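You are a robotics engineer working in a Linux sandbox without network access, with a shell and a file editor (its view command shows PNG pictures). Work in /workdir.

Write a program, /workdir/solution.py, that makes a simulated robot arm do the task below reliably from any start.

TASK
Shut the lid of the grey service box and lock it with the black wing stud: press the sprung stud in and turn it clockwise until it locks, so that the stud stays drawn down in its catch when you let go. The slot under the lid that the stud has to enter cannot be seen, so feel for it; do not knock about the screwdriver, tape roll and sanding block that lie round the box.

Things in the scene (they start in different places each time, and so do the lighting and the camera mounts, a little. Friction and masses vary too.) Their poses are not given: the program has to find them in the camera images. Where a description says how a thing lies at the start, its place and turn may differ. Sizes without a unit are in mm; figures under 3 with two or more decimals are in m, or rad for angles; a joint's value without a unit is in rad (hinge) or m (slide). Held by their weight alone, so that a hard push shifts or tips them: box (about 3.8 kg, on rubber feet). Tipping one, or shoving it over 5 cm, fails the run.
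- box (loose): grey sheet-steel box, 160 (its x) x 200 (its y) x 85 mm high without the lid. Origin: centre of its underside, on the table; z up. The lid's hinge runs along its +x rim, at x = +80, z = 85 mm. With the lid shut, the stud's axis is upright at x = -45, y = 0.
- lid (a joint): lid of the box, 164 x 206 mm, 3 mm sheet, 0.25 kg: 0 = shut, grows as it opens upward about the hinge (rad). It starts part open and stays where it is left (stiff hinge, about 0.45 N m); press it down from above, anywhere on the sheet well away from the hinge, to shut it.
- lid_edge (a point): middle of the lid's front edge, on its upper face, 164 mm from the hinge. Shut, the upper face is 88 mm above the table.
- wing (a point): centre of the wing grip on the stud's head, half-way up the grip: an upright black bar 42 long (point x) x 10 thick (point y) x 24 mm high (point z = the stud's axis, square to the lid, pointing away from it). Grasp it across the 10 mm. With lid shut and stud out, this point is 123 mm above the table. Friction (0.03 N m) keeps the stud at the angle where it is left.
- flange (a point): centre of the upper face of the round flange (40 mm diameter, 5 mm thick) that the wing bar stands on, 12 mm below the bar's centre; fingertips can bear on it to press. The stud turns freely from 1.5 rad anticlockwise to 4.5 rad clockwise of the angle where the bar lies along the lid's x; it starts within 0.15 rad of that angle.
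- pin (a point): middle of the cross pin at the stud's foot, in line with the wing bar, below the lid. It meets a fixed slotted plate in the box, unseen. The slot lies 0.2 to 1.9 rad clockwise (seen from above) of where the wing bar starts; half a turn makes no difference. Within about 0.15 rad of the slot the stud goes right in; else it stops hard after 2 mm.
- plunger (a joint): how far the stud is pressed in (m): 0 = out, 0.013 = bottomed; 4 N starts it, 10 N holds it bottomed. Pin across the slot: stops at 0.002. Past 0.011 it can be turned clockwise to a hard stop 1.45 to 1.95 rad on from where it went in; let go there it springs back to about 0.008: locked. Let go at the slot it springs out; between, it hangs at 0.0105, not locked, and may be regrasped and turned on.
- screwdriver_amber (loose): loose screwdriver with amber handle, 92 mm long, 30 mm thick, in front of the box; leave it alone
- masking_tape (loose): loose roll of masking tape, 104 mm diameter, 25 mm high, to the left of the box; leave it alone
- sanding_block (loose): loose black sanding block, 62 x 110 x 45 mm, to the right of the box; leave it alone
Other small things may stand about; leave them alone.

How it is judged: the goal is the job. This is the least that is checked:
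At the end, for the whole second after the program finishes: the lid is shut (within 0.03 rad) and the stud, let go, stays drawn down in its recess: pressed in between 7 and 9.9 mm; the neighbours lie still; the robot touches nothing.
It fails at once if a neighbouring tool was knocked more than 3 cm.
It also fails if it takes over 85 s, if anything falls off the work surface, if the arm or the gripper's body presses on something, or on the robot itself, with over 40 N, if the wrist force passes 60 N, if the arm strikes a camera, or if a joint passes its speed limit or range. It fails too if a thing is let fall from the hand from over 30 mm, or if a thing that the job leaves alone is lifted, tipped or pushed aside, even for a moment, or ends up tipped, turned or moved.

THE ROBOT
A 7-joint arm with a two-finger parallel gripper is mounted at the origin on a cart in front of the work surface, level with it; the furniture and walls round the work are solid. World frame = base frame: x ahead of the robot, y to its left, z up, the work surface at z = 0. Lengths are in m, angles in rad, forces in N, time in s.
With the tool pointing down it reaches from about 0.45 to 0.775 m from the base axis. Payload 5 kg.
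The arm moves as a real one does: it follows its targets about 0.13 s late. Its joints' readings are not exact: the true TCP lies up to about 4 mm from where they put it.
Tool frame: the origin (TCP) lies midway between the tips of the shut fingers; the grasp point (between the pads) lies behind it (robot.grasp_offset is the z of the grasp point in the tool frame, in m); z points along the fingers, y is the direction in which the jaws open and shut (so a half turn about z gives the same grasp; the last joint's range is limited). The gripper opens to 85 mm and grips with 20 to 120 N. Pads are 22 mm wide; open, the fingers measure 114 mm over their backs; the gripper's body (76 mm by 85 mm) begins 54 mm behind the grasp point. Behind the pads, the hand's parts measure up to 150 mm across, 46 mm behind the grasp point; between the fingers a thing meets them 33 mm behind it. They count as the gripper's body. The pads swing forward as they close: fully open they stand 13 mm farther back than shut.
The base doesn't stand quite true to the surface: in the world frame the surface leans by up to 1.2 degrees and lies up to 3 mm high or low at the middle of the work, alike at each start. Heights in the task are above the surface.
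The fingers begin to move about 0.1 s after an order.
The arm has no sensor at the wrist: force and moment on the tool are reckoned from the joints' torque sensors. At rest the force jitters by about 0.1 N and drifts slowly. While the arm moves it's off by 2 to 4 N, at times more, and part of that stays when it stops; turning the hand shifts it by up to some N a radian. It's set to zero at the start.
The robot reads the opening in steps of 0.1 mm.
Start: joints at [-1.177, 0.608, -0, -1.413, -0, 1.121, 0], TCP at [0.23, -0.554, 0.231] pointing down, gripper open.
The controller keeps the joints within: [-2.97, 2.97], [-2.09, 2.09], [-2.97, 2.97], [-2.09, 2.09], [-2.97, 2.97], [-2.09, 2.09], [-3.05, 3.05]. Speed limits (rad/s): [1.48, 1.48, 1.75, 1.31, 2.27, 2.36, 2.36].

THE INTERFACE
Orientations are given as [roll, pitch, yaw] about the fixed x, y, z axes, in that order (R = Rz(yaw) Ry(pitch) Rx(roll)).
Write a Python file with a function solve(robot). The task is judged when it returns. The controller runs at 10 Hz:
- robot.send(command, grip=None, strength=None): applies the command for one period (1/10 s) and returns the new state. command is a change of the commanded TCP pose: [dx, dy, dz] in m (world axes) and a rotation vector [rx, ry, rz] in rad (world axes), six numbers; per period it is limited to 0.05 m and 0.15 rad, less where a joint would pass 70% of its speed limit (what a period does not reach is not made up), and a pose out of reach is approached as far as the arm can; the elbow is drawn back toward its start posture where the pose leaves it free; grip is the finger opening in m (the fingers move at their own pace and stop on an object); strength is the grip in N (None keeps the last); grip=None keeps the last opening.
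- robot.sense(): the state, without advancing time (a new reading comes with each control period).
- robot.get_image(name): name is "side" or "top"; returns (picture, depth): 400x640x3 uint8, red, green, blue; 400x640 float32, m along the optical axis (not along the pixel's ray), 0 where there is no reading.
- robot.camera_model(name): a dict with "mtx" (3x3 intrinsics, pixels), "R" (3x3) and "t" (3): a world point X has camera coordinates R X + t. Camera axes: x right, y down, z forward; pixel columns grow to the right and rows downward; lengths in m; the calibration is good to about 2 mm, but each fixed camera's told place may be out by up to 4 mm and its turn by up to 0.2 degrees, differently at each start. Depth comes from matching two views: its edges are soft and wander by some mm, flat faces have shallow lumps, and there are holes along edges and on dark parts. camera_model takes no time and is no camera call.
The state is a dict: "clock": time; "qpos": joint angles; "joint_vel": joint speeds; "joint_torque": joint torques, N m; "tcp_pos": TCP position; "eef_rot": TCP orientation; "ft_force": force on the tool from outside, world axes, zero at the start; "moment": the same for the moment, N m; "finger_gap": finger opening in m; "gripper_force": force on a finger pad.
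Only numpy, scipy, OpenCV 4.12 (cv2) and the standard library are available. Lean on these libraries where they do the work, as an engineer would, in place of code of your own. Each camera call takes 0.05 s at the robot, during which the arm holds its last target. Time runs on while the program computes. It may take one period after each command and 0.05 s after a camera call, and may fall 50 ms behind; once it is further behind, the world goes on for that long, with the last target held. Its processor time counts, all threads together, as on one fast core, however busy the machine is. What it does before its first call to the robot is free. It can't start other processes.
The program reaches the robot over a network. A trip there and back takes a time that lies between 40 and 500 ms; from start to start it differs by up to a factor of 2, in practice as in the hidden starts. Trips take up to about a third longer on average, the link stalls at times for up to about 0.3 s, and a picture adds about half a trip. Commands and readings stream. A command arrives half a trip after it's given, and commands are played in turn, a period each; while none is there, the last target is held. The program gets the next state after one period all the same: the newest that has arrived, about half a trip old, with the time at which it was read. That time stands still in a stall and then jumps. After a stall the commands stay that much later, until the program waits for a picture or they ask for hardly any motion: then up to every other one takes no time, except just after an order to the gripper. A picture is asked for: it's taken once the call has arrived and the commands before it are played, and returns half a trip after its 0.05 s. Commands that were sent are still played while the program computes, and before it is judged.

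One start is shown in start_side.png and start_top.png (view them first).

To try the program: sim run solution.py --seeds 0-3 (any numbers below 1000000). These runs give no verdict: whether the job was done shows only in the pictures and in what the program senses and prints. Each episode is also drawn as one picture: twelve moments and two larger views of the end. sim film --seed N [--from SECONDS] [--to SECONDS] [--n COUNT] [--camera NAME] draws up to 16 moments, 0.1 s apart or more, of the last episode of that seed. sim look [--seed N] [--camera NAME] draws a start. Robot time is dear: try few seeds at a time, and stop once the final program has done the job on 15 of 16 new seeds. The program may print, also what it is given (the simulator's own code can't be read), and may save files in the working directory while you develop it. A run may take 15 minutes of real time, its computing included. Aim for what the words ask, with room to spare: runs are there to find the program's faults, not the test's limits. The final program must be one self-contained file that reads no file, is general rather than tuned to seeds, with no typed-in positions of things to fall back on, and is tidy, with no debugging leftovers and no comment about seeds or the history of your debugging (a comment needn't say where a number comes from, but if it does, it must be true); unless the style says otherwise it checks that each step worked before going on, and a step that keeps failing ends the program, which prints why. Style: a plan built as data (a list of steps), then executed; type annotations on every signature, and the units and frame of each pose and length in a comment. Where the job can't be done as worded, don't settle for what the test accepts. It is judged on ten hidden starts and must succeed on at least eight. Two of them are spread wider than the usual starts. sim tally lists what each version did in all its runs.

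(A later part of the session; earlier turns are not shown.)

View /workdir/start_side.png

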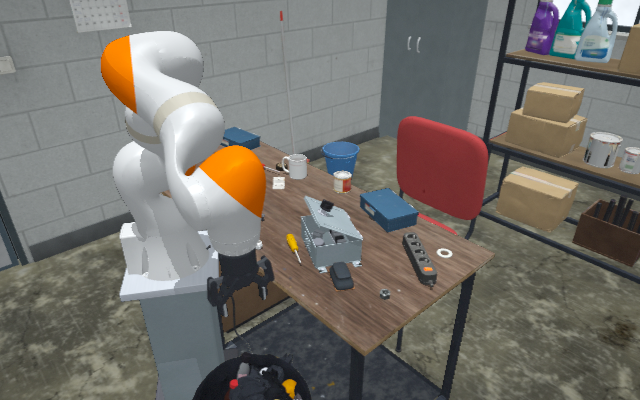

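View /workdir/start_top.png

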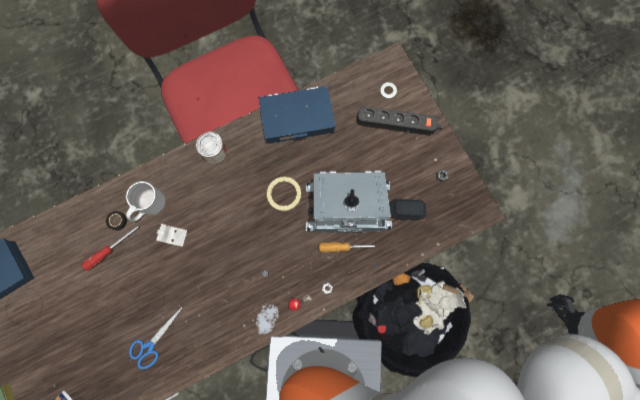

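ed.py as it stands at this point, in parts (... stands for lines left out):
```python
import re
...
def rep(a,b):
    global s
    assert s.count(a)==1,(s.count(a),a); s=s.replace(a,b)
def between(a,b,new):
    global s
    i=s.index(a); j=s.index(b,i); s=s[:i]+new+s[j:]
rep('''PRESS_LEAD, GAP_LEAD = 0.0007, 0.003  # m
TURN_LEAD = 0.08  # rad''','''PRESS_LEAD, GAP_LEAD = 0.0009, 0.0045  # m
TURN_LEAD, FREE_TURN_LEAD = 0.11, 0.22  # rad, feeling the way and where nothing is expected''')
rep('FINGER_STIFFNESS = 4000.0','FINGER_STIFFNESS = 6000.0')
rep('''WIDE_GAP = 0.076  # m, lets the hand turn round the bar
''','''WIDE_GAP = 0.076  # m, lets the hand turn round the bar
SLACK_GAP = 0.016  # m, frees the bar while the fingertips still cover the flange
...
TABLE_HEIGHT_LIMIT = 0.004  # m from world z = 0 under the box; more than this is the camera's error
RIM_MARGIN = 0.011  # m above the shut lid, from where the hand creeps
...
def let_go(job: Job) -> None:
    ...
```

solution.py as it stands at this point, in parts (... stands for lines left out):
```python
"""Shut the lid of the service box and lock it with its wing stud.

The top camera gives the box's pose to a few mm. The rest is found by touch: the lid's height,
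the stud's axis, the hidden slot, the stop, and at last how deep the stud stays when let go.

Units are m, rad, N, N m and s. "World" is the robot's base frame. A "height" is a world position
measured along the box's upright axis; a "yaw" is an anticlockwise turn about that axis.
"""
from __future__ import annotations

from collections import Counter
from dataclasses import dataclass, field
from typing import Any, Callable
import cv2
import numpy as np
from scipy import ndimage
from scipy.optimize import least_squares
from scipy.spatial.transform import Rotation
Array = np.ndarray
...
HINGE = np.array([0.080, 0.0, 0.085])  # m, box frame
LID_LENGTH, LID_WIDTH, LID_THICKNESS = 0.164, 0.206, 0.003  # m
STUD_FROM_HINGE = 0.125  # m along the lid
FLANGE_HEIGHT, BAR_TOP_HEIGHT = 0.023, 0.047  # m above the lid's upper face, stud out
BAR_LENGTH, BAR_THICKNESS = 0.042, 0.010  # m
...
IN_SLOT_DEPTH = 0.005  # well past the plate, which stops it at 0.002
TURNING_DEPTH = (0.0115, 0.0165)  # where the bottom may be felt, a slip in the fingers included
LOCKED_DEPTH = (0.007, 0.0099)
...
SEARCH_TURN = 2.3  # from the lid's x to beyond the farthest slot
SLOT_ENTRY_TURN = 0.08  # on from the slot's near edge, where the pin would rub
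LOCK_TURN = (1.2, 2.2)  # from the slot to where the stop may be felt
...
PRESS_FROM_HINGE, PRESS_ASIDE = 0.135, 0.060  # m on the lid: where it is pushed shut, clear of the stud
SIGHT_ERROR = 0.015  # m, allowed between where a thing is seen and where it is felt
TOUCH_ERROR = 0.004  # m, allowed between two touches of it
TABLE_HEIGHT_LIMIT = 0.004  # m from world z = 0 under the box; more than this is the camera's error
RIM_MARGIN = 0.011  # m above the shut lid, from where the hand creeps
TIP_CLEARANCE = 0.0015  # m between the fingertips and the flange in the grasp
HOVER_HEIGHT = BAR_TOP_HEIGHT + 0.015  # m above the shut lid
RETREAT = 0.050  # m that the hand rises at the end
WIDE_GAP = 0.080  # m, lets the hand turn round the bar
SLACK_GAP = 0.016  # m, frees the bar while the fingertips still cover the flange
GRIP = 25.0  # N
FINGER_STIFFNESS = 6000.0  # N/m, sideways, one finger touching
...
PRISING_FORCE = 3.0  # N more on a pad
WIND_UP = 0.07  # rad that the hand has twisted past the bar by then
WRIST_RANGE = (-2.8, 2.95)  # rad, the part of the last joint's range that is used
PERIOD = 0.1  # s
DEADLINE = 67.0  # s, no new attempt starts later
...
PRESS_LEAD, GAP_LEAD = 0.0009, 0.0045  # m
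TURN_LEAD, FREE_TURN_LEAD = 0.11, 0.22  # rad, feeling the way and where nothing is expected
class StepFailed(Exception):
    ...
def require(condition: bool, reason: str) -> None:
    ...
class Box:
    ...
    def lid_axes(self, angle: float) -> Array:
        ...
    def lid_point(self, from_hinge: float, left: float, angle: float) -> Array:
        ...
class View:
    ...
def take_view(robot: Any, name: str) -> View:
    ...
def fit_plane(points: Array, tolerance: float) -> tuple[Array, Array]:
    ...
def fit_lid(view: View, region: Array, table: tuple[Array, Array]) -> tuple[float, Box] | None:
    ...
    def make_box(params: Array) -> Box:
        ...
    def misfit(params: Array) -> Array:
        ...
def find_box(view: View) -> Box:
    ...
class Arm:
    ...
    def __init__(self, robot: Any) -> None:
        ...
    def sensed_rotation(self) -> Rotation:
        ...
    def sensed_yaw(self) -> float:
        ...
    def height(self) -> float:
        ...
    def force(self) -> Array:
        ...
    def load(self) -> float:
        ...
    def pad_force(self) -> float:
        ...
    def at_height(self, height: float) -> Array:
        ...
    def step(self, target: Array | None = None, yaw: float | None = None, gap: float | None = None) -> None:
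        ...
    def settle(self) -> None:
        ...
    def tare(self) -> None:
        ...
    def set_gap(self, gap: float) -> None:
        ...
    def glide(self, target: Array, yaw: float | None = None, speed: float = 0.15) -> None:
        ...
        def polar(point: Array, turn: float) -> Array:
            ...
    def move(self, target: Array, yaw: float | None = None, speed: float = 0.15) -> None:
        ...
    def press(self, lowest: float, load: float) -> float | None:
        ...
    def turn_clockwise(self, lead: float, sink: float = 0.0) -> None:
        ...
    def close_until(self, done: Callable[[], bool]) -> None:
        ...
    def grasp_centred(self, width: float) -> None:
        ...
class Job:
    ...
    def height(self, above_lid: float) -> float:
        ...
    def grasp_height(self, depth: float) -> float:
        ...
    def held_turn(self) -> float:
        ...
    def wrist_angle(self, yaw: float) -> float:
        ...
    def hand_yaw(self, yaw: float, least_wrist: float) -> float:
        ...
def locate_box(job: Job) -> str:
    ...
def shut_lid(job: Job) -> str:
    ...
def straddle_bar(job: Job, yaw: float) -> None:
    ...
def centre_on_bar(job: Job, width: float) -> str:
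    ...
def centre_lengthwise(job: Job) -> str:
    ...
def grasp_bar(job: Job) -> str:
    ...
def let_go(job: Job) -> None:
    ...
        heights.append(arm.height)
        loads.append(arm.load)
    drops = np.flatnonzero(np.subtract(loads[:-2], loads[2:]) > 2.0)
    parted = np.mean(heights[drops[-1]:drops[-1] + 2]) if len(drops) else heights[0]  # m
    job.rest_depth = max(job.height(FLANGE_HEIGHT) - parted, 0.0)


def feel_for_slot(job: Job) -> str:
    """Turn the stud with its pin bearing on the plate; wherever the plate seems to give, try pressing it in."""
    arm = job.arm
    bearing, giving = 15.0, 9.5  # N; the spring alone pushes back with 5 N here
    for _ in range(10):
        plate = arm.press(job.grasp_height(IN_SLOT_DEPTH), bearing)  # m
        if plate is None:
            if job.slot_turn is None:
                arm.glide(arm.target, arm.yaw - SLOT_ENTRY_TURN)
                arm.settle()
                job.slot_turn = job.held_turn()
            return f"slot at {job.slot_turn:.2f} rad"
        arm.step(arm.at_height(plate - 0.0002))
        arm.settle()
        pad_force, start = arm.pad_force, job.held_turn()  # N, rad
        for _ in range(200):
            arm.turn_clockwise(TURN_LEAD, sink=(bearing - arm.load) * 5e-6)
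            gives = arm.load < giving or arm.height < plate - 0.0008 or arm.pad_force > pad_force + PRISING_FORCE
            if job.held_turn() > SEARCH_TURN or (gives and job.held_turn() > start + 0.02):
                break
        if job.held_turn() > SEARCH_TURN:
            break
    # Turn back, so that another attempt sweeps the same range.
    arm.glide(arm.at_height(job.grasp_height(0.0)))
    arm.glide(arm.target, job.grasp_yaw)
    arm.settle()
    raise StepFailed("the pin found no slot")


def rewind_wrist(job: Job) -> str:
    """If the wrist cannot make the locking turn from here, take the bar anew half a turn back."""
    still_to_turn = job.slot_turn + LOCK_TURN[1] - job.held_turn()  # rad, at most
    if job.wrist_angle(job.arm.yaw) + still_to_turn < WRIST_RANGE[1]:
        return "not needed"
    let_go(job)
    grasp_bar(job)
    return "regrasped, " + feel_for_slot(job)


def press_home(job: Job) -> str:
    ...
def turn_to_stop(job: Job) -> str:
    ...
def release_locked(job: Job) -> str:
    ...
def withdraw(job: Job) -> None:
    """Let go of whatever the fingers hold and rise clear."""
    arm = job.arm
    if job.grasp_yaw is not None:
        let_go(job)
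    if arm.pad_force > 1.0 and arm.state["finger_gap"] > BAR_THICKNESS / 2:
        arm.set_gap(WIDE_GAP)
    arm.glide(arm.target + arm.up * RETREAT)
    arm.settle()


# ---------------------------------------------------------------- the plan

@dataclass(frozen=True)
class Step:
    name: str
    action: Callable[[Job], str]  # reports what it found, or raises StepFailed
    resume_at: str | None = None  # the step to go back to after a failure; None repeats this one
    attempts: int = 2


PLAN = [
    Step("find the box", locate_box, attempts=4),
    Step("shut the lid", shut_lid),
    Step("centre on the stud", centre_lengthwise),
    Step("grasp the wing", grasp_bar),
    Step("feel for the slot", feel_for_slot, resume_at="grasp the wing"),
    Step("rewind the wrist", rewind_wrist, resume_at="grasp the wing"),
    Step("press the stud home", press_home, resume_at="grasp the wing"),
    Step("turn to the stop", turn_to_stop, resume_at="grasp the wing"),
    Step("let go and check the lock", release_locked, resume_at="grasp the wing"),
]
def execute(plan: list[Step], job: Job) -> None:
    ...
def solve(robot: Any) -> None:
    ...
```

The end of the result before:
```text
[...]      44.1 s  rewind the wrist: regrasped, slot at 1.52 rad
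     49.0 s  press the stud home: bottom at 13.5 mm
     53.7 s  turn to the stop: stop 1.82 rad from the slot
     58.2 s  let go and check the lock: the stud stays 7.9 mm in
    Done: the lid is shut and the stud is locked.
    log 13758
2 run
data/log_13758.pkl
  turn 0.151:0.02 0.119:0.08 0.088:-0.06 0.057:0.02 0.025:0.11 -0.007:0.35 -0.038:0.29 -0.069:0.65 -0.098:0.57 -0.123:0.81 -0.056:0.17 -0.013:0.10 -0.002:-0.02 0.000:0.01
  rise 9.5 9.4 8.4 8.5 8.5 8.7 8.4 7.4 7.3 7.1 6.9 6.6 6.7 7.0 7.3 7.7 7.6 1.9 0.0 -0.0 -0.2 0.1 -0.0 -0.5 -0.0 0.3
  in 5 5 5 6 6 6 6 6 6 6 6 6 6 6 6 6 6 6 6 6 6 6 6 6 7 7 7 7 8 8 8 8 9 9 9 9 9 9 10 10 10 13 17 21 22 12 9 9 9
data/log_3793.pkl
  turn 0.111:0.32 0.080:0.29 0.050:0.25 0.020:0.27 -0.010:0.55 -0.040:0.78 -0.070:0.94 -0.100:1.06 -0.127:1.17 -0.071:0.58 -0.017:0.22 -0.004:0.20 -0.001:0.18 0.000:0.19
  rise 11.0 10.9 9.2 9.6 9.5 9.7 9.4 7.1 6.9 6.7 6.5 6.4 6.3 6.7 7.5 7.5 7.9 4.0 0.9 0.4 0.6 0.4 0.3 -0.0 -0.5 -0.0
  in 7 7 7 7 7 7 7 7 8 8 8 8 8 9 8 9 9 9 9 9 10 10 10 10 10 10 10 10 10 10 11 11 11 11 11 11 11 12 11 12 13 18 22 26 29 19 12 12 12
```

```bash
cd /workdir; cat > ed5.py <<'E'
exec(open('ed.py').read().split("rep('''PRESS_LEAD")[0])
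rep('''5 N here
''','''5 N here
    if job.slot_turn is not None and job.rest_depth < IN_SLOT_DEPTH:
        # The stud has sprung out since the slot was found: start from there.
        arm.glide(arm.target, arm.yaw + job.held_turn() - job.slot_turn)
''')
rep("Units are m, rad, N, N m and s.","Units are m, rad, N and s.")
open('solution.py','w').write(s)
E
python3 ed5.py; python3 - <<'E'
import pickle,glob
for f in glob.glob('/workdir/data/log_*'):
    L=pickle.load(open(f,'rb')); print(f,max(s['gripper_force'] for s in L if s['tag'] in('feel_for_slot','rewind_wrist')))
E
sed -n '1,65p;175,600p' solution.py; awk 'length>120' solution.py
```

```text
/workdir/data/log_3793.pkl 29.470543563365936
/workdir/data/log_13758.pkl 28.583681881427765
"""Shut the lid of the service box and lock it with its wing stud.

The top camera gives the box's pose to a few mm. The rest is found by touch: the lid's height,
the stud's axis, the hidden slot, the stop, and at last how deep the stud stays when let go.

Units are m, rad, N and s. "World" is the robot's base frame. A "height" is a world position
measured along the box's upright axis; a "yaw" is an anticlockwise turn about that axis.
"""
from __future__ import annotations

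from collections import Counter
from dataclasses import dataclass, field
from typing import Any, Callable

import cv2
import numpy as np
from scipy import ndimage
from scipy.optimize import least_squares
from scipy.spatial.transform import Rotation

Array = np.ndarray

# The box. Its frame: origin under its centre, x toward the hinge, z up.
HINGE = np.array([0.080, 0.0, 0.085])  # m, box frame
LID_LENGTH, LID_WIDTH, LID_THICKNESS = 0.164, 0.206, 0.003  # m
STUD_FROM_HINGE = 0.125  # m along the lid
FLANGE_HEIGHT, BAR_TOP_HEIGHT = 0.023, 0.047  # m above the lid's upper face, stud out
BAR_LENGTH, BAR_THICKNESS = 0.042, 0.010  # m

# How far the stud is pressed in, m.
IN_SLOT_DEPTH = 0.005  # well past the plate, which stops it at 0.002
TURNING_DEPTH = (0.0115, 0.0165)  # where the bottom may be felt, a slip in the fingers included
LOCKED_DEPTH = (0.007, 0.0099)

# Clockwise turns of the stud, rad.
SEARCH_TURN = 2.3  # from the lid's x to beyond the farthest slot
SLOT_ENTRY_TURN = 0.08  # on from the slot's near edge, where the pin would rub
LOCK_TURN = (1.2, 2.2)  # from the slot to where the stop may be felt

# The hand.
PRESS_FROM_HINGE, PRESS_ASIDE = 0.135, 0.060  # m on the lid: where it is pushed shut, clear of the stud
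SIGHT_ERROR = 0.015  # m, allowed between where a thing is seen and where it is felt
TOUCH_ERROR = 0.004  # m, allowed between two touches of it
TABLE_HEIGHT_LIMIT = 0.004  # m from world z = 0 under the box; more than this is the camera's error
RIM_MARGIN = 0.011  # m above the shut lid, from where the hand creeps
TIP_CLEARANCE = 0.0015  # m between the fingertips and the flange in the grasp
HOVER_HEIGHT = BAR_TOP_HEIGHT + 0.015  # m above the shut lid
RETREAT = 0.050  # m that the hand rises at the end
WIDE_GAP = 0.080  # m, lets the hand turn round the bar
SLACK_GAP = 0.016  # m, frees the bar while the fingertips still cover the flange
GRIP = 25.0  # N
FINGER_STIFFNESS = 6000.0  # N/m, sideways, one finger touching
# A blocked bar prises the fingers apart. The pads feel that cleanly, while the wrist's moment drifts as it turns.
PRISING_FORCE = 3.0  # N more on a pad
WIND_UP = 0.07  # rad that the hand has twisted past the bar by then
WRIST_RANGE = (-2.8, 2.95)  # rad, the part of the last joint's range that is used
PERIOD = 0.1  # s
DEADLINE = 67.0  # s, no new attempt starts later

# Near a contact the target leads the newest reading by no more than this. That bounds the force,
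# however late the readings and commands come.
PRESS_LEAD, GAP_LEAD = 0.0009, 0.0045  # m
TURN_LEAD, FREE_TURN_LEAD = 0.11, 0.22  # rad, feeling the way and where nothing is expected


    return float(np.abs(best.fun).mean()), make_box(best.x)


def find_box(view: View) -> Box:
    """The box, as the grey raised sheet of the lid's size with a black stud on it."""
    radius = np.hypot(view.points[..., 0], view.points[..., 1])  # m from the base axis
    in_reach = (radius > 0.25) & (radius < 1.0)
    on_table = view.points[in_reach & (np.abs(view.points[..., 2]) < 0.025)]
    require(len(on_table) > 1000, "the work surface does not show in the picture")
    table = fit_plane(on_table[::5], 0.006)
    height = (view.points - table[0]) @ table[1]  # m above the table
    grey = cv2.cvtColor(view.colour, cv2.COLOR_RGB2HSV)[..., 1] < 80
    raised = in_reach & grey & (height > 0.07) & (height < 0.27)
    labels, _ = ndimage.label(ndimage.binary_opening(ndimage.binary_closing(raised), iterations=2))
    large = np.flatnonzero(np.bincount(labels.ravel()) > 1200)
    fits = [fit_lid(view, raised & (labels == label), table) for label in large if label]
    fits = [fit for fit in fits if fit is not None and fit[0] < 0.005]
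    require(bool(fits), "nothing in the picture fits the lid and its stud")
    return min(fits, key=lambda fit: fit[0])[1]


# ---------------------------------------------------------------- moving and feeling

class Arm:
    """The arm with its tool pointing down the axis `up`; keeps the target that the controller holds."""

    def __init__(self, robot: Any) -> None:
        self.robot = robot
        self.state = robot.sense()
        self.up = np.array([0.0, 0.0, 1.0])  # world
        self.target = np.array(self.state["tcp_pos"])  # m, world
        self.rotation = self.sensed_rotation  # the target's orientation, world
        self.yaw = float(self.state["eef_rot"][2])  # rad, the target's, not wrapped
        self.force_zero = np.zeros(3)  # N, world

    @property
    def sensed_rotation(self) -> Rotation:
        return Rotation.from_euler("xyz", self.state["eef_rot"])

    @property
    def sensed_yaw(self) -> float:
        """rad, not wrapped."""
        return self.yaw + float((self.sensed_rotation * self.rotation.inv()).as_rotvec() @ self.up)

    @property
    def height(self) -> float:
        """m, of the TCP as sensed."""
        return float(self.state["tcp_pos"] @ self.up)

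    @property
    def force(self) -> Array:
        """N, world: force on the tool since the last tare."""
        return self.state["ft_force"] - self.force_zero

    @property
    def load(self) -> float:
        """N with which the tool presses down."""
        return float(self.force @ self.up)

    @property
    def pad_force(self) -> float:
        """N on a finger pad."""
        return float(self.state["gripper_force"])

    def at_height(self, height: float) -> Array:
        """The target (m, world) shifted along the axis to a height (m)."""
        return self.target + self.up * (height - self.target @ self.up)

    def step(self, target: Array | None = None, yaw: float | None = None, gap: float | None = None) -> None:
        """One period toward a target (m, world), yaw (rad) and finger gap (m); None keeps the last."""
        target = self.target if target is None else target
        yaw = self.yaw if yaw is None else yaw
        lean = Rotation.from_rotvec(np.cross([0.0, 0.0, 1.0], self.up))
        rotation = lean * Rotation.from_euler("xyz", [np.pi, 0.0, yaw])
        command = np.concatenate([target - self.target, (rotation * self.rotation.inv()).as_rotvec()])
        self.state = self.robot.send(command, grip=gap, strength=None if gap is None else GRIP)
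        self.target, self.yaw, self.rotation = target, yaw, rotation

    def settle(self) -> None:
        """Hold the target until two fresh readings show the hand and its fingers at rest."""
        start = self.state["clock"]
        for _ in range(30):
            last, last_yaw = self.state, self.sensed_yaw
            self.step()
            fresh = self.state["clock"] > max(start + 0.35, last["clock"] + 0.05)
            if (fresh and np.linalg.norm(self.state["tcp_pos"] - last["tcp_pos"]) < 0.00015
                    and abs(self.sensed_yaw - last_yaw) < 0.003
                    and abs(self.state["finger_gap"] - last["finger_gap"]) < 0.0003):
                return

    def tare(self) -> None:
        """Take the present force reading as zero; the hand must be at rest and touch nothing."""
        self.force_zero = np.array(self.state["ft_force"])

    def set_gap(self, gap: float) -> None:
        """Bring the free fingers to a gap (m)."""
        self.step(gap=gap)
        for _ in range(20):
            if abs(self.state["finger_gap"] - gap) < 0.002:
                return
            self.step()
        raise StepFailed(f"the fingers do not reach a gap of {gap * 1000:.0f} mm")

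    def glide(self, target: Array, yaw: float | None = None, speed: float = 0.15) -> None:
        """Lead the target smoothly round the base to a point (m, world) and yaw (rad); top speed in m/s."""
        def polar(point: Array, turn: float) -> Array:
            """Radius (m), bearing (rad), z (m) and yaw (rad), world."""
            return np.array([np.hypot(point[0], point[1]), np.arctan2(point[1], point[0]), point[2], turn])

        start = polar(self.target, self.yaw)
        change = polar(target, self.yaw if yaw is None else yaw) - start
        seconds = max(np.linalg.norm(target - self.target) / speed, abs(change[1]) / 0.7,
                      abs(change[3]) / 1.35, abs(change[3] - change[1]) / 1.35, PERIOD)
        cruise = int(np.ceil(seconds / PERIOD))
        rates = np.convolve(np.ones(cruise), np.ones(min(cruise, 5)))
        for share in np.cumsum(rates) / rates.sum():
            radius, bearing, z, turn = start + change * share
            self.step(np.array([radius * np.cos(bearing), radius * np.sin(bearing), z]), turn)

    def move(self, target: Array, yaw: float | None = None, speed: float = 0.15) -> None:
        """Glide through free space and come to rest there, making up what the controller left out."""
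        yaw = self.yaw if yaw is None else yaw
        for _ in range(3):
            self.glide(target, yaw, speed)
            self.settle()
            if np.linalg.norm(self.state["tcp_pos"] - target) < 0.001 and abs(self.sensed_yaw - yaw) < 0.01:
                return
            self.settle()
            self.target, self.yaw, self.rotation = np.array(self.state["tcp_pos"]), self.sensed_yaw, self.sensed_rotation
        raise StepFailed(f"the hand does not reach {np.round(target, 3)}")

    def press(self, lowest: float, load: float) -> float | None:
        """Creep down until the load (N) is met and give that height (m); None if the height lowest comes first."""
        for _ in range(250):
            if self.load > load:
                height = self.height
                self.step(self.at_height(height))
                return height
            if self.height < lowest:
                return None
            self.step(self.at_height(max(self.target @ self.up - 0.0004, self.height - PRESS_LEAD)))
        raise StepFailed("the hand does not go down")

    def turn_clockwise(self, lead: float, sink: float = 0.0) -> None:
        """One period of a clockwise turn at most lead (rad) ahead of the hand, the target sinking by so many m."""
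        advance = np.clip(self.yaw - self.sensed_yaw + lead, 0.0, 0.33 * lead)  # rad
        self.step(self.target - self.up * sink, self.yaw - advance)

    def close_until(self, done: Callable[[], bool]) -> None:
        """Close the fingers slowly until done."""
        gap = self.state["finger_gap"]  # m
        for _ in range(80):
            if done():
                return
            require(self.state["finger_gap"] > BAR_THICKNESS / 2, "the fingers closed on nothing")
            gap = max(gap - 0.0018, self.state["finger_gap"] - GAP_LEAD)
            self.step(gap=gap)
        raise StepFailed("the fingers do not close")

    def grasp_centred(self, width: float) -> None:
        """Close on a fixed thing of this width (m), and shift along the jaws until it lies midway between them."""
        jaw = self.rotation.apply([0.0, 1.0, 0.0])  # world
        for _ in range(3):
            self.tare()
            self.close_until(lambda: abs(self.force @ jaw) > 2.0 or self.pad_force > GRIP / 2)
            gap, push = self.state["finger_gap"], self.force @ jaw  # m, N
            offset = np.sign(push) * max(gap - width, 0.0) / 2 + push / FINGER_STIFFNESS  # m along the jaws
            if abs(offset) < 0.0015:
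                break
            self.step(gap=gap + 0.002)
            self.glide(self.target + jaw * offset)
            self.settle()
        else:
            raise StepFailed("the hand does not centre on the wing")
        self.step(gap=0.0)
        self.settle()
        for _ in range(20):
            if abs(self.force @ jaw) < 1.5:
                break
            self.step(self.target + jaw * (self.force @ jaw) * 2.5e-5)
        gap = self.state["finger_gap"]
        require(abs(gap - width) < 0.003, f"the fingers hold {gap * 1000:.1f} mm, not {width * 1000:.0f} mm")


# ---------------------------------------------------------------- the steps

@dataclass
class Job:
    """What is known so far."""

    arm: Arm
    box: Box = field(init=False)
    stud: Array = field(init=False)  # m, world: where the stud's axis meets the shut lid's upper face
    lid_yaw: float = field(init=False)  # rad, world: the direction of the lid's x
    doubt: float = SIGHT_ERROR  # m, how far the bar may lie beside that axis
    turn: float = 0.0  # rad, the bar's clockwise angle from the lid's x when last grasped or let go
    slot_turn: float | None = None  # rad, the same angle at the slot, once it has been felt
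    rest_depth: float = 0.0  # m, how far the stud stays in when let go
    grasp_yaw: float | None = None  # rad, the hand's yaw as it grasped the bar; None while it is not held

    def height(self, above_lid: float) -> float:
        """Height (m) of a level so many m above the shut lid."""
        return float(self.stud @ self.arm.up) + above_lid

    def grasp_height(self, depth: float) -> float:
        """Height (m) of the TCP holding the bar with the stud pressed in by depth (m)."""
        return self.height(FLANGE_HEIGHT + TIP_CLEARANCE - depth)

    def held_turn(self) -> float:
        """The held bar's clockwise angle (rad) from the lid's x."""
        return self.turn + self.grasp_yaw - self.arm.sensed_yaw

    def wrist_angle(self, yaw: float) -> float:
        """The last joint's angle (rad) with the hand over the stud at this yaw (rad)."""
        return float(np.arctan2(self.stud[1], self.stud[0])) - yaw

    def hand_yaw(self, yaw: float, least_wrist: float) -> float:
        """The yaw (rad), changed by half turns, that puts the last joint next above least_wrist (rad)."""
        return yaw + np.pi * np.floor((self.wrist_angle(yaw) - least_wrist) / np.pi)


def locate_box(job: Job) -> str:
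    """Find the box in the top picture."""
    job.box = box = find_box(take_view(job.arm.robot, "top"))
    box.origin[2] = np.clip(box.origin[2], -TABLE_HEIGHT_LIMIT, TABLE_HEIGHT_LIMIT)
    job.arm.up = box.axes[:, 2]
    job.stud = box.lid_point(STUD_FROM_HINGE, 0.0, 0.0)
    job.lid_yaw = float(np.arctan2(box.axes[1, 0], box.axes[0, 0]))
    return f"stud at {np.round(job.stud, 3)} m, yaw {job.lid_yaw:.2f} rad, lid open {box.lid_angle:.2f} rad"


def shut_lid(job: Job) -> str:
    """Push the lid along its arc with the shut fingertips, beside the stud, until it meets the rim."""
    arm, box = job.arm, job.box
    aside = max((-PRESS_ASIDE, PRESS_ASIDE), key=lambda left: np.linalg.norm(box.lid_point(PRESS_FROM_HINGE, left, 0.0)))
    first, last = max(box.lid_angle, 0.0) + 0.17, RIM_MARGIN / PRESS_FROM_HINGE  # rad
    arc = [box.lid_point(PRESS_FROM_HINGE, aside, angle)  # m, world
           for angle in np.linspace(first, last, int((first - last) / 0.03) + 2)]
    clear = box.lid_point(LID_LENGTH, 0.0, first)[2] + HOVER_HEIGHT  # m, world z over lid and stud
    arm.step(gap=0.0)
    arm.glide(np.array([*arm.target[:2], max(clear, arm.target[2])]))
    arm.move(np.array([*arc[0][:2], clear]), job.hand_yaw(job.lid_yaw + np.pi / 2, -np.pi / 2), speed=0.5)
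    arm.move(arc[0])
    arm.tare()
    for point in arc:
        arm.step(point)
        require(arm.load < 15.0, "the lid is blocked before it is shut")
    arm.settle()
    height = arm.press(job.height(-SIGHT_ERROR), load=10.0)
    require(height is not None, "the lid met no rim")
    error = height - job.height(0.0)  # m
    job.stud = job.stud + arm.up * error
    arm.glide(arm.at_height(job.height(HOVER_HEIGHT)))
    return f"rim felt {error * 1000:+.1f} mm from where it was seen"


def straddle_bar(job: Job, yaw: float) -> None:
    """Bring the wide open fingers round the bar, at a yaw (rad)."""
    arm = job.arm
    arm.set_gap(WIDE_GAP)
    if arm.target @ arm.up > job.height(FLANGE_HEIGHT + 0.01):
        arm.glide(job.stud + arm.up * HOVER_HEIGHT)
    arm.move(job.stud + arm.up * (FLANGE_HEIGHT + TIP_CLEARANCE - job.rest_depth), yaw)


def centre_on_bar(job: Job, width: float) -> str:
    """Grasp the bar where it has this width (m), and move the stud's known place to the hand's."""
    job.arm.grasp_centred(width)
    centre = job.arm.at_height(job.height(0.0))  # m, world
    shift = np.linalg.norm(centre - job.stud)  # m
    job.stud = centre
    return f"centre corrected by {shift * 1000:.1f} mm"


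def centre_lengthwise(job: Job) -> str:
    """Feel both ends of the bar, so that the hand will later turn about the stud's own axis."""
    straddle_bar(job, job.hand_yaw(job.lid_yaw + np.pi / 2, -np.pi / 2))
    return centre_on_bar(job, BAR_LENGTH)


def grasp_bar(job: Job) -> str:
    """Grasp across the bar, with the wrist wound back as far as it goes."""
    straddle_bar(job, job.hand_yaw(job.lid_yaw - job.turn, WRIST_RANGE[0]))
    job.arm.set_gap(BAR_THICKNESS + 2 * job.doubt)
    report = centre_on_bar(job, BAR_THICKNESS)
    job.grasp_yaw, job.doubt = job.arm.yaw, TOUCH_ERROR
    return report


def let_go(job: Job) -> None:
    """Slacken the fingers and rise slowly. The sprung flange follows the fingertips as far as it can,
    so the height at which its push ends tells how far in the stud stays."""
    arm = job.arm
    job.turn, job.grasp_yaw = job.held_turn(), None
    arm.set_gap(SLACK_GAP)
    arm.step()
    heights, loads = [arm.height], [arm.load]  # m, N
    for level in np.arange(arm.target @ arm.up, job.grasp_height(-0.001), 0.00035):
        arm.step(arm.at_height(level))
        heights.append(arm.height)
        loads.append(arm.load)
    drops = np.flatnonzero(np.subtract(loads[:-2], loads[2:]) > 2.0)
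    parted = np.mean(heights[drops[-1]:drops[-1] + 2]) if len(drops) else heights[0]  # m
    job.rest_depth = max(job.height(FLANGE_HEIGHT) - parted, 0.0)


def feel_for_slot(job: Job) -> str:
    """Turn the stud with its pin bearing on the plate; wherever the plate seems to give, try pressing it in."""
    arm = job.arm
    bearing, giving = 15.0, 9.5  # N; the spring alone pushes back with 5 N here
    if job.slot_turn is not None and job.rest_depth < IN_SLOT_DEPTH:
        # The stud has sprung out since the slot was found: start from there.
        arm.glide(arm.target, arm.yaw + job.held_turn() - job.slot_turn)
    for _ in range(10):
        plate = arm.press(job.grasp_height(IN_SLOT_DEPTH), bearing)  # m
        if plate is None:
            if job.slot_turn is None:
                arm.glide(arm.target, arm.yaw - SLOT_ENTRY_TURN)
                arm.settle()
                job.slot_turn = job.held_turn()
            return f"slot at {job.slot_turn:.2f} rad"
        arm.step(arm.at_height(plate - 0.0002))
        arm.settle()
        pad_force, start = arm.pad_force, job.held_turn()  # N, rad
        for _ in range(200):
            arm.turn_clockwise(TURN_LEAD, sink=(bearing - arm.load) * 5e-6)
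            gives = arm.load < giving or arm.height < plate - 0.0008 or arm.pad_force > pad_force + PRISING_FORCE
            if job.held_turn() > SEARCH_TURN or (gives and job.held_turn() > start + 0.02):
                break
        if job.held_turn() > SEARCH_TURN:
            break
    # Turn back, so that another attempt sweeps the same range.
    arm.glide(arm.at_height(job.grasp_height(0.0)))
    arm.glide(arm.target, job.grasp_yaw)
    arm.settle()
    raise StepFailed("the pin found no slot")


def rewind_wrist(job: Job) -> str:
    """If the wrist cannot make the locking turn from here, take the bar anew half a turn back."""
    still_to_turn = job.slot_turn + LOCK_TURN[1] - job.held_turn()  # rad, at most
    if job.wrist_angle(job.arm.yaw) + still_to_turn < WRIST_RANGE[1]:
        return "not needed"
    let_go(job)
    grasp_bar(job)
    return "regrasped, " + feel_for_slot(job)


def press_home(job: Job) -> str:
    """Press the stud to its bottom, then ease off so that only the spring bears on the hand."""
    arm = job.arm
    bottom = arm.press(job.grasp_height(TURNING_DEPTH[1]), load=17.0)  # m
    require(bottom is not None, "the stud met no bottom")
    depth = job.grasp_height(0.0) - bottom  # m
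    require(depth > TURNING_DEPTH[0], f"the stud stuck {depth * 1000:.1f} mm in")
    arm.step(arm.at_height(bottom + 0.0004))
    arm.settle()
    return f"bottom at {depth * 1000:.1f} mm"


def turn_to_stop(job: Job) -> str:
    """Turn clockwise until the bar is blocked, then unwind the hand so that the pin is not forced on the stop."""
    arm = job.arm
    pad_forces = [arm.pad_force]  # N
    while arm.pad_force < np.median(pad_forces[-10:]) + PRISING_FORCE:
        turned = job.held_turn() - job.slot_turn  # rad
        require(turned < LOCK_TURN[1] and len(pad_forces) < 200, "the stud met no stop")
        pad_forces.append(arm.pad_force)
        arm.turn_clockwise(FREE_TURN_LEAD if turned < LOCK_TURN[0] else TURN_LEAD)
    arm.step(yaw=arm.sensed_yaw + WIND_UP)
    arm.settle()
    turned = job.held_turn() - job.slot_turn
    require(turned > LOCK_TURN[0], f"the stud jammed {turned:.2f} rad from the slot")
    return f"stop {turned:.2f} rad from the slot"


def release_locked(job: Job) -> str:
    """Let go, and check that the catch keeps the stud drawn down."""
    let_go(job)
    report = f"the stud stays {job.rest_depth * 1000:.1f} mm in"
    require(LOCKED_DEPTH[0] < job.rest_depth < LOCKED_DEPTH[1], report + ": not locked")
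    return report


def withdraw(job: Job) -> None:
    """Let go of whatever the fingers hold and rise clear."""
    arm = job.arm
    if job.grasp_yaw is not None:
        let_go(job)
    if arm.pad_force > 1.0 and arm.state["finger_gap"] > BAR_THICKNESS / 2:
        arm.set_gap(WIDE_GAP)
    arm.glide(arm.target + arm.up * RETREAT)
    arm.settle()


# ---------------------------------------------------------------- the plan

@dataclass(frozen=True)
class Step:
    name: str
    action: Callable[[Job], str]  # reports what it found, or raises StepFailed
    resume_at: str | None = None  # the step to go back to after a failure; None repeats this one
    attempts: int = 2


PLAN = [
    Step("find the box", locate_box, attempts=4),
    Step("shut the lid", shut_lid),
    Step("centre on the stud", centre_lengthwise),
    Step("grasp the wing", grasp_bar),
    Step("feel for the slot", feel_for_slot, resume_at="grasp the wing"),
    Step("rewind the wrist", rewind_wrist, resume_at="grasp the wing"),
    Step("press the stud home", press_home, resume_at="grasp the wing"),
    Step("turn to the stop", turn_to_stop, resume_at="grasp the wing"),
    Step("let go and check the lock", release_locked, resume_at="grasp the wing"),
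]


def execute(plan: list[Step], job: Job) -> None:
    """Run the steps in turn; raises StepFailed when one keeps failing."""
    names = [step.name for step in plan]
    failures: Counter[str] = Counter()
    index = 0
    while index < len(plan):
        step = plan[index]
        try:
            self.target, self.yaw, self.rotation = np.array(self.state["tcp_pos"]), self.sensed_yaw, self.sensed_rotation
    aside = max((-PRESS_ASIDE, PRESS_ASIDE), key=lambda left: np.linalg.norm(box.lid_point(PRESS_FROM_HINGE, left, 0.0)))
```

```bash
cd /workdir; cat > ed6.py <<'E'
exec(open('ed.py').read().split("rep('''PRESS_LEAD")[0])
rep('''            self.target, self.yaw, self.rotation = np.array(self.state["tcp_pos"]), self.sensed_yaw, self.sensed_rotation
''','''            self.target = np.array(self.state["tcp_pos"])
            self.yaw, self.rotation = self.sensed_yaw, self.sensed_rotation
''')
rep('''    aside = max((-PRESS_ASIDE, PRESS_ASIDE), key=''','''    aside = max((-PRESS_ASIDE, PRESS_ASIDE),  # m; the side farther from the base is the easier to reach
                key=''')
rep("may lie beside that axis","may lie from its known place")
rep('''    bearing, giving = 15.0''','''    bearing, giving = 15.0''')
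rep("            self.step(self.target + jaw * (self.force @ jaw) * 2.5e-5)","            self.step(self.target + jaw * (self.force @ jaw) * SIDE_YIELD)")
rep("* 5e-6)","* DOWN_YIELD)")
rep('''# A blocked bar prises''','''SIDE_YIELD, DOWN_YIELD = 2.5e-5, 5e-6  # m that the target moves in a period for each N of force error
# A blocked bar prises''')
open('solution.py','w').write(s)
E
python3 ed6.py; md5sum solution.py; sim run solution.py --seeds 200-203 | grep -v drawn
```

```text
e5f081b1e9b70012642fdb68c90b6047  solution.py
seed 200: ran (62.17 s, 1.47 s of it while the program computed)
  peaks (forces smoothed over 0.04 s; joint_speed as a share of its limit): {'wrist_N': 27.24, 'joint_speed': 0.5}
  printed:
      0.0 s  find the box: stud at [0.445 0.101 0.084] m, yaw 0.26 rad, lid open 0.26 rad
     12.1 s  shut the lid: rim felt +2.6 mm from where it was seen
     19.8 s  centre on the stud: centre corrected by 6.9 mm
     27.3 s  grasp the wing: centre corrected by 2.2 mm
     34.4 s  feel for the slot: slot at 0.95 rad
     45.7 s  rewind the wrist: regrasped, slot at 0.95 rad
     49.8 s  press the stud home: bottom at 13.5 mm
     55.0 s  turn to the stop: stop 1.83 rad from the slot
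     59.5 s  let go and check the lock: the stud stays 7.7 mm in
    Done: the lid is shut and the stud is locked.
seed 201: ran (68.18 s, 2.03 s of it while the program computed)
  peaks (forces smoothed over 0.04 s; joint_speed as a share of its limit): {'wrist_N': 27.34, 'joint_speed': 0.5}
  printed:
      0.0 s  find the box: stud at [0.487 0.007 0.084] m, yaw 0.45 rad, lid open 0.23 rad
     13.1 s  shut the lid: rim felt +2.5 mm from where it was seen
     20.0 s  centre on the stud: centre corrected by 0.0 mm
     28.5 s  grasp the wing: centre corrected by 1.9 mm
     38.7 s  feel for the slot: slot at 1.37 rad
     51.1 s  rewind the wrist: regrasped, slot at 1.37 rad
     56.6 s  press the stud home: bottom at 13.5 mm
     61.1 s  turn to the stop: stop 1.80 rad from the slot
     65.6 s  let go and check the lock: the stud stays 8.0 mm in
    Done: the lid is shut and the stud is locked.
seed 202: ran (50.23 s, 1.95 s of it while the program computed)
  peaks (forces smoothed over 0.04 s; joint_speed as a share of its limit): {'wrist_N': 25.47, 'joint_speed': 0.48}
  printed:
      0.0 s  find the box: stud at [0.522 0.017 0.091] m, yaw 0.23 rad, lid open 0.27 rad
     14.3 s  shut the lid: rim felt -4.9 mm from where it was seen
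     21.0 s  centre on the stud: centre corrected by 3.4 mm
     27.5 s  grasp the wing: centre corrected by 0.5 mm
     33.5 s  feel for the slot: slot at 0.42 rad
     33.5 s  rewind the wrist: not needed
     38.2 s  press the stud home: bottom at 13.4 mm
     43.2 s  turn to the stop: stop 1.77 rad from the slot
     47.6 s  let go and check the lock: the stud stays 8.0 mm in
    Done: the lid is shut and the stud is locked.
seed 203: ran (51.78 s, 1.43 s of it while the program computed)
  peaks (forces smoothed over 0.04 s; joint_speed as a share of its limit): {'wrist_N': 25.15, 'joint_speed': 0.48}
  printed:
      0.0 s  find the box: stud at [ 0.452 -0.038  0.091] m, yaw -0.47 rad, lid open 0.37 rad
     14.7 s  shut the lid: rim felt -5.5 mm from where it was seen
     21.9 s  centre on the stud: centre corrected by 9.7 mm
     30.3 s  grasp the wing: centre corrected by 3.1 mm
     36.1 s  feel for the slot: slot at 0.70 rad
     36.1 s  rewind the wrist: not needed
     39.7 s  press the stud home: bottom at 13.4 mm
     44.7 s  turn to the stop: stop 1.76 rad from the slot
     49.1 s  let go and check the lock: the stud stays 7.9 mm in
    Done: the lid is shut and the stud is locked.
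4 run
```

```bash
cd /workdir; sim run solution.py --seeds 204-207 | grep -v drawn
```

```text
seed 204: ran (63.7 s, 0.14 s of it while the program computed)
  peaks (forces smoothed over 0.04 s; joint_speed as a share of its limit): {'wrist_N': 23.72, 'joint_speed': 0.51}
  printed:
      0.0 s  find the box: stud at [0.505 0.089 0.09 ] m, yaw 0.04 rad, lid open 0.40 rad
     13.6 s  shut the lid: rim felt -3.0 mm from where it was seen
     21.0 s  centre on the stud: centre corrected by 4.8 mm
     28.3 s  grasp the wing: centre corrected by 3.4 mm
     35.4 s  feel for the slot: slot at 0.97 rad
     47.1 s  rewind the wrist: regrasped, slot at 0.97 rad
     52.3 s  press the stud home: bottom at 13.4 mm
     56.6 s  turn to the stop: stop 1.74 rad from the slot
     61.1 s  let go and check the lock: the stud stays 7.9 mm in
    Done: the lid is shut and the stud is locked.
seed 205: ran (61.72 s, 0.17 s of it while the program computed)
  peaks (forces smoothed over 0.04 s; joint_speed as a share of its limit): {'wrist_N': 26.9, 'joint_speed': 0.5}
  printed:
      0.0 s  find the box: stud at [ 0.487 -0.052  0.09 ] m, yaw -0.44 rad, lid open 0.36 rad
     16.1 s  shut the lid: rim felt -5.1 mm from where it was seen
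     22.9 s  centre on the stud: centre corrected by 7.7 mm
     28.4 s  grasp the wing: centre corrected by 0.0 mm
     34.6 s  feel for the slot: slot at 0.72 rad
     45.1 s  rewind the wrist: regrasped, slot at 0.72 rad
     49.5 s  press the stud home: bottom at 13.5 mm
     54.4 s  turn to the stop: stop 1.85 rad from the slot
     58.9 s  let go and check the lock: the stud stays 7.7 mm in
    Done: the lid is shut and the stud is locked.
seed 206: ran (58.13 s, 0.06 s of it while the program computed)
  peaks (forces smoothed over 0.04 s; joint_speed as a share of its limit): {'wrist_N': 23.16, 'joint_speed': 0.5}
  printed:
      0.0 s  find the box: stud at [0.498 0.014 0.084] m, yaw 0.30 rad, lid open 0.49 rad
     10.7 s  shut the lid: rim felt +2.5 mm from where it was seen
     17.2 s  centre on the stud: centre corrected by 5.3 mm
     23.1 s  grasp the wing: centre corrected by 0.6 mm
     30.8 s  feel for the slot: slot at 1.16 rad
     42.3 s  rewind the wrist: regrasped, slot at 1.16 rad
     47.3 s  press the stud home: bottom at 13.5 mm
     51.3 s  turn to the stop: stop 1.75 rad from the slot
     55.7 s  let go and check the lock: the stud stays 7.8 mm in
    Done: the lid is shut and the stud is locked.
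seed 207: ran (62.83 s, 0.57 s of it while the program computed)
  peaks (forces smoothed over 0.04 s; joint_speed as a share of its limit): {'wrist_N': 26.73, 'joint_speed': 0.5}
  printed:
      0.0 s  find the box: stud at [ 0.477 -0.029  0.087] m, yaw 0.38 rad, lid open 0.21 rad
     11.4 s  shut the lid: rim felt -1.5 mm from where it was seen
     18.4 s  centre on the stud: centre corrected by 6.1 mm
     25.6 s  grasp the wing: centre corrected by 1.8 mm
     35.0 s  feel for the slot: slot at 1.53 rad
     46.1 s  rewind the wrist: regrasped, slot at 1.53 rad
     50.9 s  press the stud home: bottom at 13.5 mm
     55.7 s  turn to the stop: stop 1.76 rad from the slot
     60.2 s  let go and check the lock: the stud stays 7.7 mm in
    Done: the lid is shut and the stud is locked.
4 run
```

```bash
cd /workdir; sim run solution.py --seeds 208-211 | grep -v drawn
```

```text
seed 208: ran (64.68 s, 1.5 s of it while the program computed)
  peaks (forces smoothed over 0.04 s; joint_speed as a share of its limit): {'wrist_N': 28.4, 'joint_speed': 0.49}
  printed:
      0.0 s  find the box: stud at [0.434 0.053 0.084] m, yaw -0.13 rad, lid open 0.48 rad
     13.8 s  shut the lid: rim felt +2.1 mm from where it was seen
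     20.5 s  centre on the stud: centre corrected by 5.2 mm
     26.5 s  grasp the wing: centre corrected by 0.5 mm
     36.7 s  feel for the slot: slot at 1.54 rad
     47.7 s  rewind the wrist: regrasped, slot at 1.54 rad
     52.4 s  press the stud home: bottom at 13.5 mm
     57.5 s  turn to the stop: stop 1.81 rad from the slot
     62.0 s  let go and check the lock: the stud stays 7.8 mm in
    Done: the lid is shut and the stud is locked.
seed 209: ran (72.58 s, 1.99 s of it while the program computed)
  peaks (forces smoothed over 0.04 s; joint_speed as a share of its limit): {'wrist_N': 28.41, 'joint_speed': 0.5}
  printed:
      0.0 s  find the box: stud at [ 0.47  -0.048  0.087] m, yaw -0.36 rad, lid open 0.49 rad
     15.1 s  shut the lid: rim felt -1.5 mm from where it was seen
     22.2 s  centre on the stud: centre corrected by 7.8 mm
     30.2 s  grasp the wing: centre corrected by 5.0 mm
     42.8 s  feel for the slot: slot at 1.70 rad
     55.1 s  rewind the wrist: regrasped, slot at 1.70 rad
     60.5 s  press the stud home: bottom at 13.5 mm
     65.4 s  turn to the stop: stop 1.73 rad from the slot
     69.9 s  let go and check the lock: the stud stays 8.1 mm in
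    Done: the lid is shut and the stud is locked.
seed 210: ran (45.84 s, 2.06 s of it while the program computed)
  peaks (forces smoothed over 0.04 s; joint_speed as a share of its limit): {'wrist_N': 23.36, 'joint_speed': 0.49}
  printed:
      0.0 s  find the box: stud at [0.529 0.003 0.084] m, yaw -0.31 rad, lid open 0.46 rad
     12.8 s  shut the lid: rim felt +2.9 mm from where it was seen
     19.3 s  centre on the stud: centre corrected by 1.7 mm
     26.1 s  grasp the wing: centre corrected by 7.7 mm
     31.0 s  feel for the slot: slot at 0.33 rad
     31.0 s  rewind the wrist: not needed
     35.0 s  press the stud home: bottom at 13.3 mm
     39.1 s  turn to the stop: stop 1.79 rad from the slot
     43.4 s  let go and check the lock: the stud stays 8.2 mm in
    Done: the lid is shut and the stud is locked.
seed 211: ran (48.33 s, 2.21 s of it while the program computed)
  peaks (forces smoothed over 0.04 s; joint_speed as a share of its limit): {'wrist_N': 25.57, 'joint_speed': 0.48}
  printed:
      0.0 s  find the box: stud at [ 0.498 -0.122  0.084] m, yaw 0.18 rad, lid open 0.46 rad
     13.1 s  shut the lid: rim felt +1.5 mm from where it was seen
     20.5 s  centre on the stud: centre corrected by 3.6 mm
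     26.7 s  grasp the wing: centre corrected by 0.2 mm
     31.9 s  feel for the slot: slot at 0.32 rad
     31.9 s  rewind the wrist: not needed
     36.2 s  press the stud home: bottom at 13.4 mm
     41.0 s  turn to the stop: stop 1.74 rad from the slot
     45.5 s  let go and check the lock: the stud stays 7.9 mm in
    Done: the lid is shut and the stud is locked.
4 run
```

```bash
cd /workdir; sim run solution.py --seeds 212-215; sim tally; md5sum solution.py
```

```text
seed 212: ran (58.33 s, 0.27 s of it while the program computed)
  peaks (forces smoothed over 0.04 s; joint_speed as a share of its limit): {'wrist_N': 28.11, 'joint_speed': 0.49}
  printed:
      0.0 s  find the box: stud at [ 0.442 -0.072  0.084] m, yaw -0.03 rad, lid open 0.38 rad
     10.7 s  shut the lid: rim felt +1.3 mm from where it was seen
     17.5 s  centre on the stud: centre corrected by 1.0 mm
     24.1 s  grasp the wing: centre corrected by 0.7 mm
     32.0 s  feel for the slot: slot at 1.18 rad
     43.4 s  rewind the wrist: regrasped, slot at 1.18 rad
     47.5 s  press the stud home: bottom at 13.6 mm
     51.5 s  turn to the stop: stop 1.75 rad from the slot
     55.9 s  let go and check the lock: the stud stays 7.9 mm in
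    Done: the lid is shut and the stud is locked.
seed 213: ran (43.3 s, 0.07 s of it while the program computed)
  peaks (forces smoothed over 0.04 s; joint_speed as a share of its limit): {'wrist_N': 25.31, 'joint_speed': 0.48}
  printed:
      0.0 s  find the box: stud at [0.526 0.017 0.084] m, yaw -0.33 rad, lid open 0.33 rad
     10.4 s  shut the lid: rim felt +2.6 mm from where it was seen
     17.5 s  centre on the stud: centre corrected by 4.1 mm
     23.0 s  grasp the wing: centre corrected by 0.1 mm
     28.1 s  feel for the slot: slot at 0.41 rad
     28.1 s  rewind the wrist: not needed
     32.0 s  press the stud home: bottom at 13.5 mm
     36.3 s  turn to the stop: stop 1.86 rad from the slot
     40.7 s  let go and check the lock: the stud stays 7.8 mm in
    Done: the lid is shut and the stud is locked.
seed 214: ran (63.83 s, 0.24 s of it while the program computed)
  peaks (forces smoothed over 0.04 s; joint_speed as a share of its limit): {'wrist_N': 25.52, 'joint_speed': 0.5}
  printed:
      0.0 s  find the box: stud at [0.491 0.034 0.088] m, yaw 0.47 rad, lid open 0.22 rad
     11.9 s  shut the lid: rim felt -1.8 mm from where it was seen
     19.7 s  centre on the stud: centre corrected by 5.4 mm
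     25.9 s  grasp the wing: centre corrected by 0.4 mm
     35.8 s  feel for the slot: slot at 1.59 rad
     47.8 s  rewind the wrist: regrasped, slot at 1.59 rad
     52.9 s  press the stud home: bottom at 13.5 mm
     56.9 s  turn to the stop: stop 1.75 rad from the slot
     61.4 s  let go and check the lock: the stud stays 7.8 mm in
    Done: the lid is shut and the stud is locked.
seed 215: ran (52.32 s, 0.23 s of it while the program computed)
  peaks (forces smoothed over 0.04 s; joint_speed as a share of its limit): {'wrist_N': 26.09, 'joint_speed': 0.48}
  printed:
      0.0 s  find the box: stud at [ 0.475 -0.203  0.084] m, yaw 0.11 rad, lid open 0.55 rad
     11.8 s  shut the lid: rim felt +0.7 mm from where it was seen
     19.6 s  centre on the stud: centre corrected by 4.3 mm
     28.4 s  grasp the wing: centre corrected by 3.7 mm
     34.9 s  feel for the slot: slot at 0.53 rad
     34.9 s  rewind the wrist: not needed
     40.0 s  press the stud home: bottom at 13.4 mm
     45.1 s  turn to the stop: stop 1.77 rad from the slot
     49.6 s  let go and check the lock: the stud stays 7.8 mm in
    Done: the lid is shut and the stud is locked.
seed 212 drawn, picture: /workdir/pics/film_44_212.png
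seed 213 drawn, picture: /workdir/pics/film_44_213.png
seed 214 drawn, picture: /workdir/pics/film_44_214.png
seed 215 drawn, picture: /workdir/pics/film_44_215.png
4 run
version 1, grab.py: 6 runs, on seeds 0-5; peak wrist force 0 N, highest fall 0 mm, largest shift of a thing to be left alone 0 mm
version 2, exp.py: 1 runs, on seeds 0; peak wrist force 39 N, highest fall 0 mm, largest shift of a thing to be left alone 0 mm
version 3, dev.py: 2 runs, on seeds 0-1; peak wrist force 24 N, highest fall 0 mm, largest shift of a thing to be left alone 0 mm
version 4, dev.py: 4 runs, on seeds 0-3; peak wrist force 28 N, highest fall 0 mm, largest shift of a thing to be left alone 0 mm
version 5, dev.py: 3 runs, on seeds 4-6; peak wrist force 27 N, highest fall 0 mm, largest shift of a thing to be left alone 0 mm
version 6, solution.py: 8 runs, on seeds 100-107; peak wrist force 28 N, highest fall 0 mm, largest shift of a thing to be left alone 0 mm
version 7, dev.py: 2 runs, on seeds 106-107; peak wrist force 45 N, highest fall 0 mm, largest shift of a thing to be left alone 0 mm
version 8, dev.py: 2 runs, on seeds 106-107; peak wrist force 26 N, highest fall 0 mm, largest shift of a thing to be left alone 0 mm
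version 9, solution.py as it stands: 16 runs, on seeds 200-215; peak wrist force 28 N, highest fall 0 mm, largest shift of a thing to be left alone 0 mm
e5f081b1e9b70012642fdb68c90b6047  solution.py
```

View /workdir/pics/film_44_214.png

```bash
cd /workdir; mkdir -p scratch; mv ed*.py exp*.py dev.py wrap.py head.py perc.py tp.py v.py grab.py show.py prof.py rel.py tq.py stress.py a.png b.png log*.pkl data old scratch/; rm -rf __pycache__; ls; grep -nE "seed|open\(|pickle" solution.py
```

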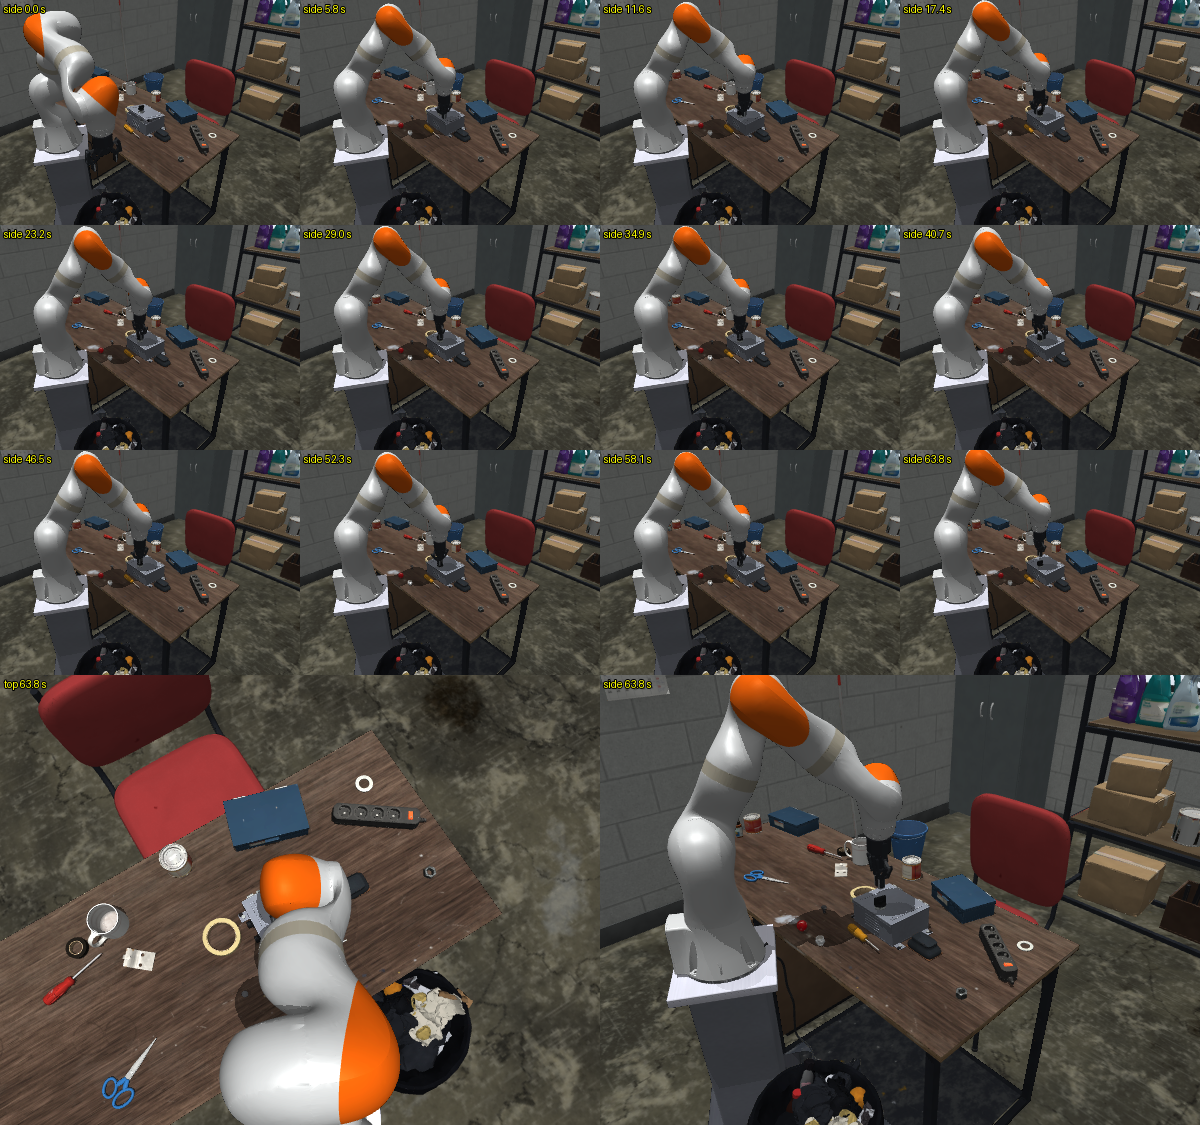

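```text
pics
scratch
solution.py
start_side.png
start_top.png
```

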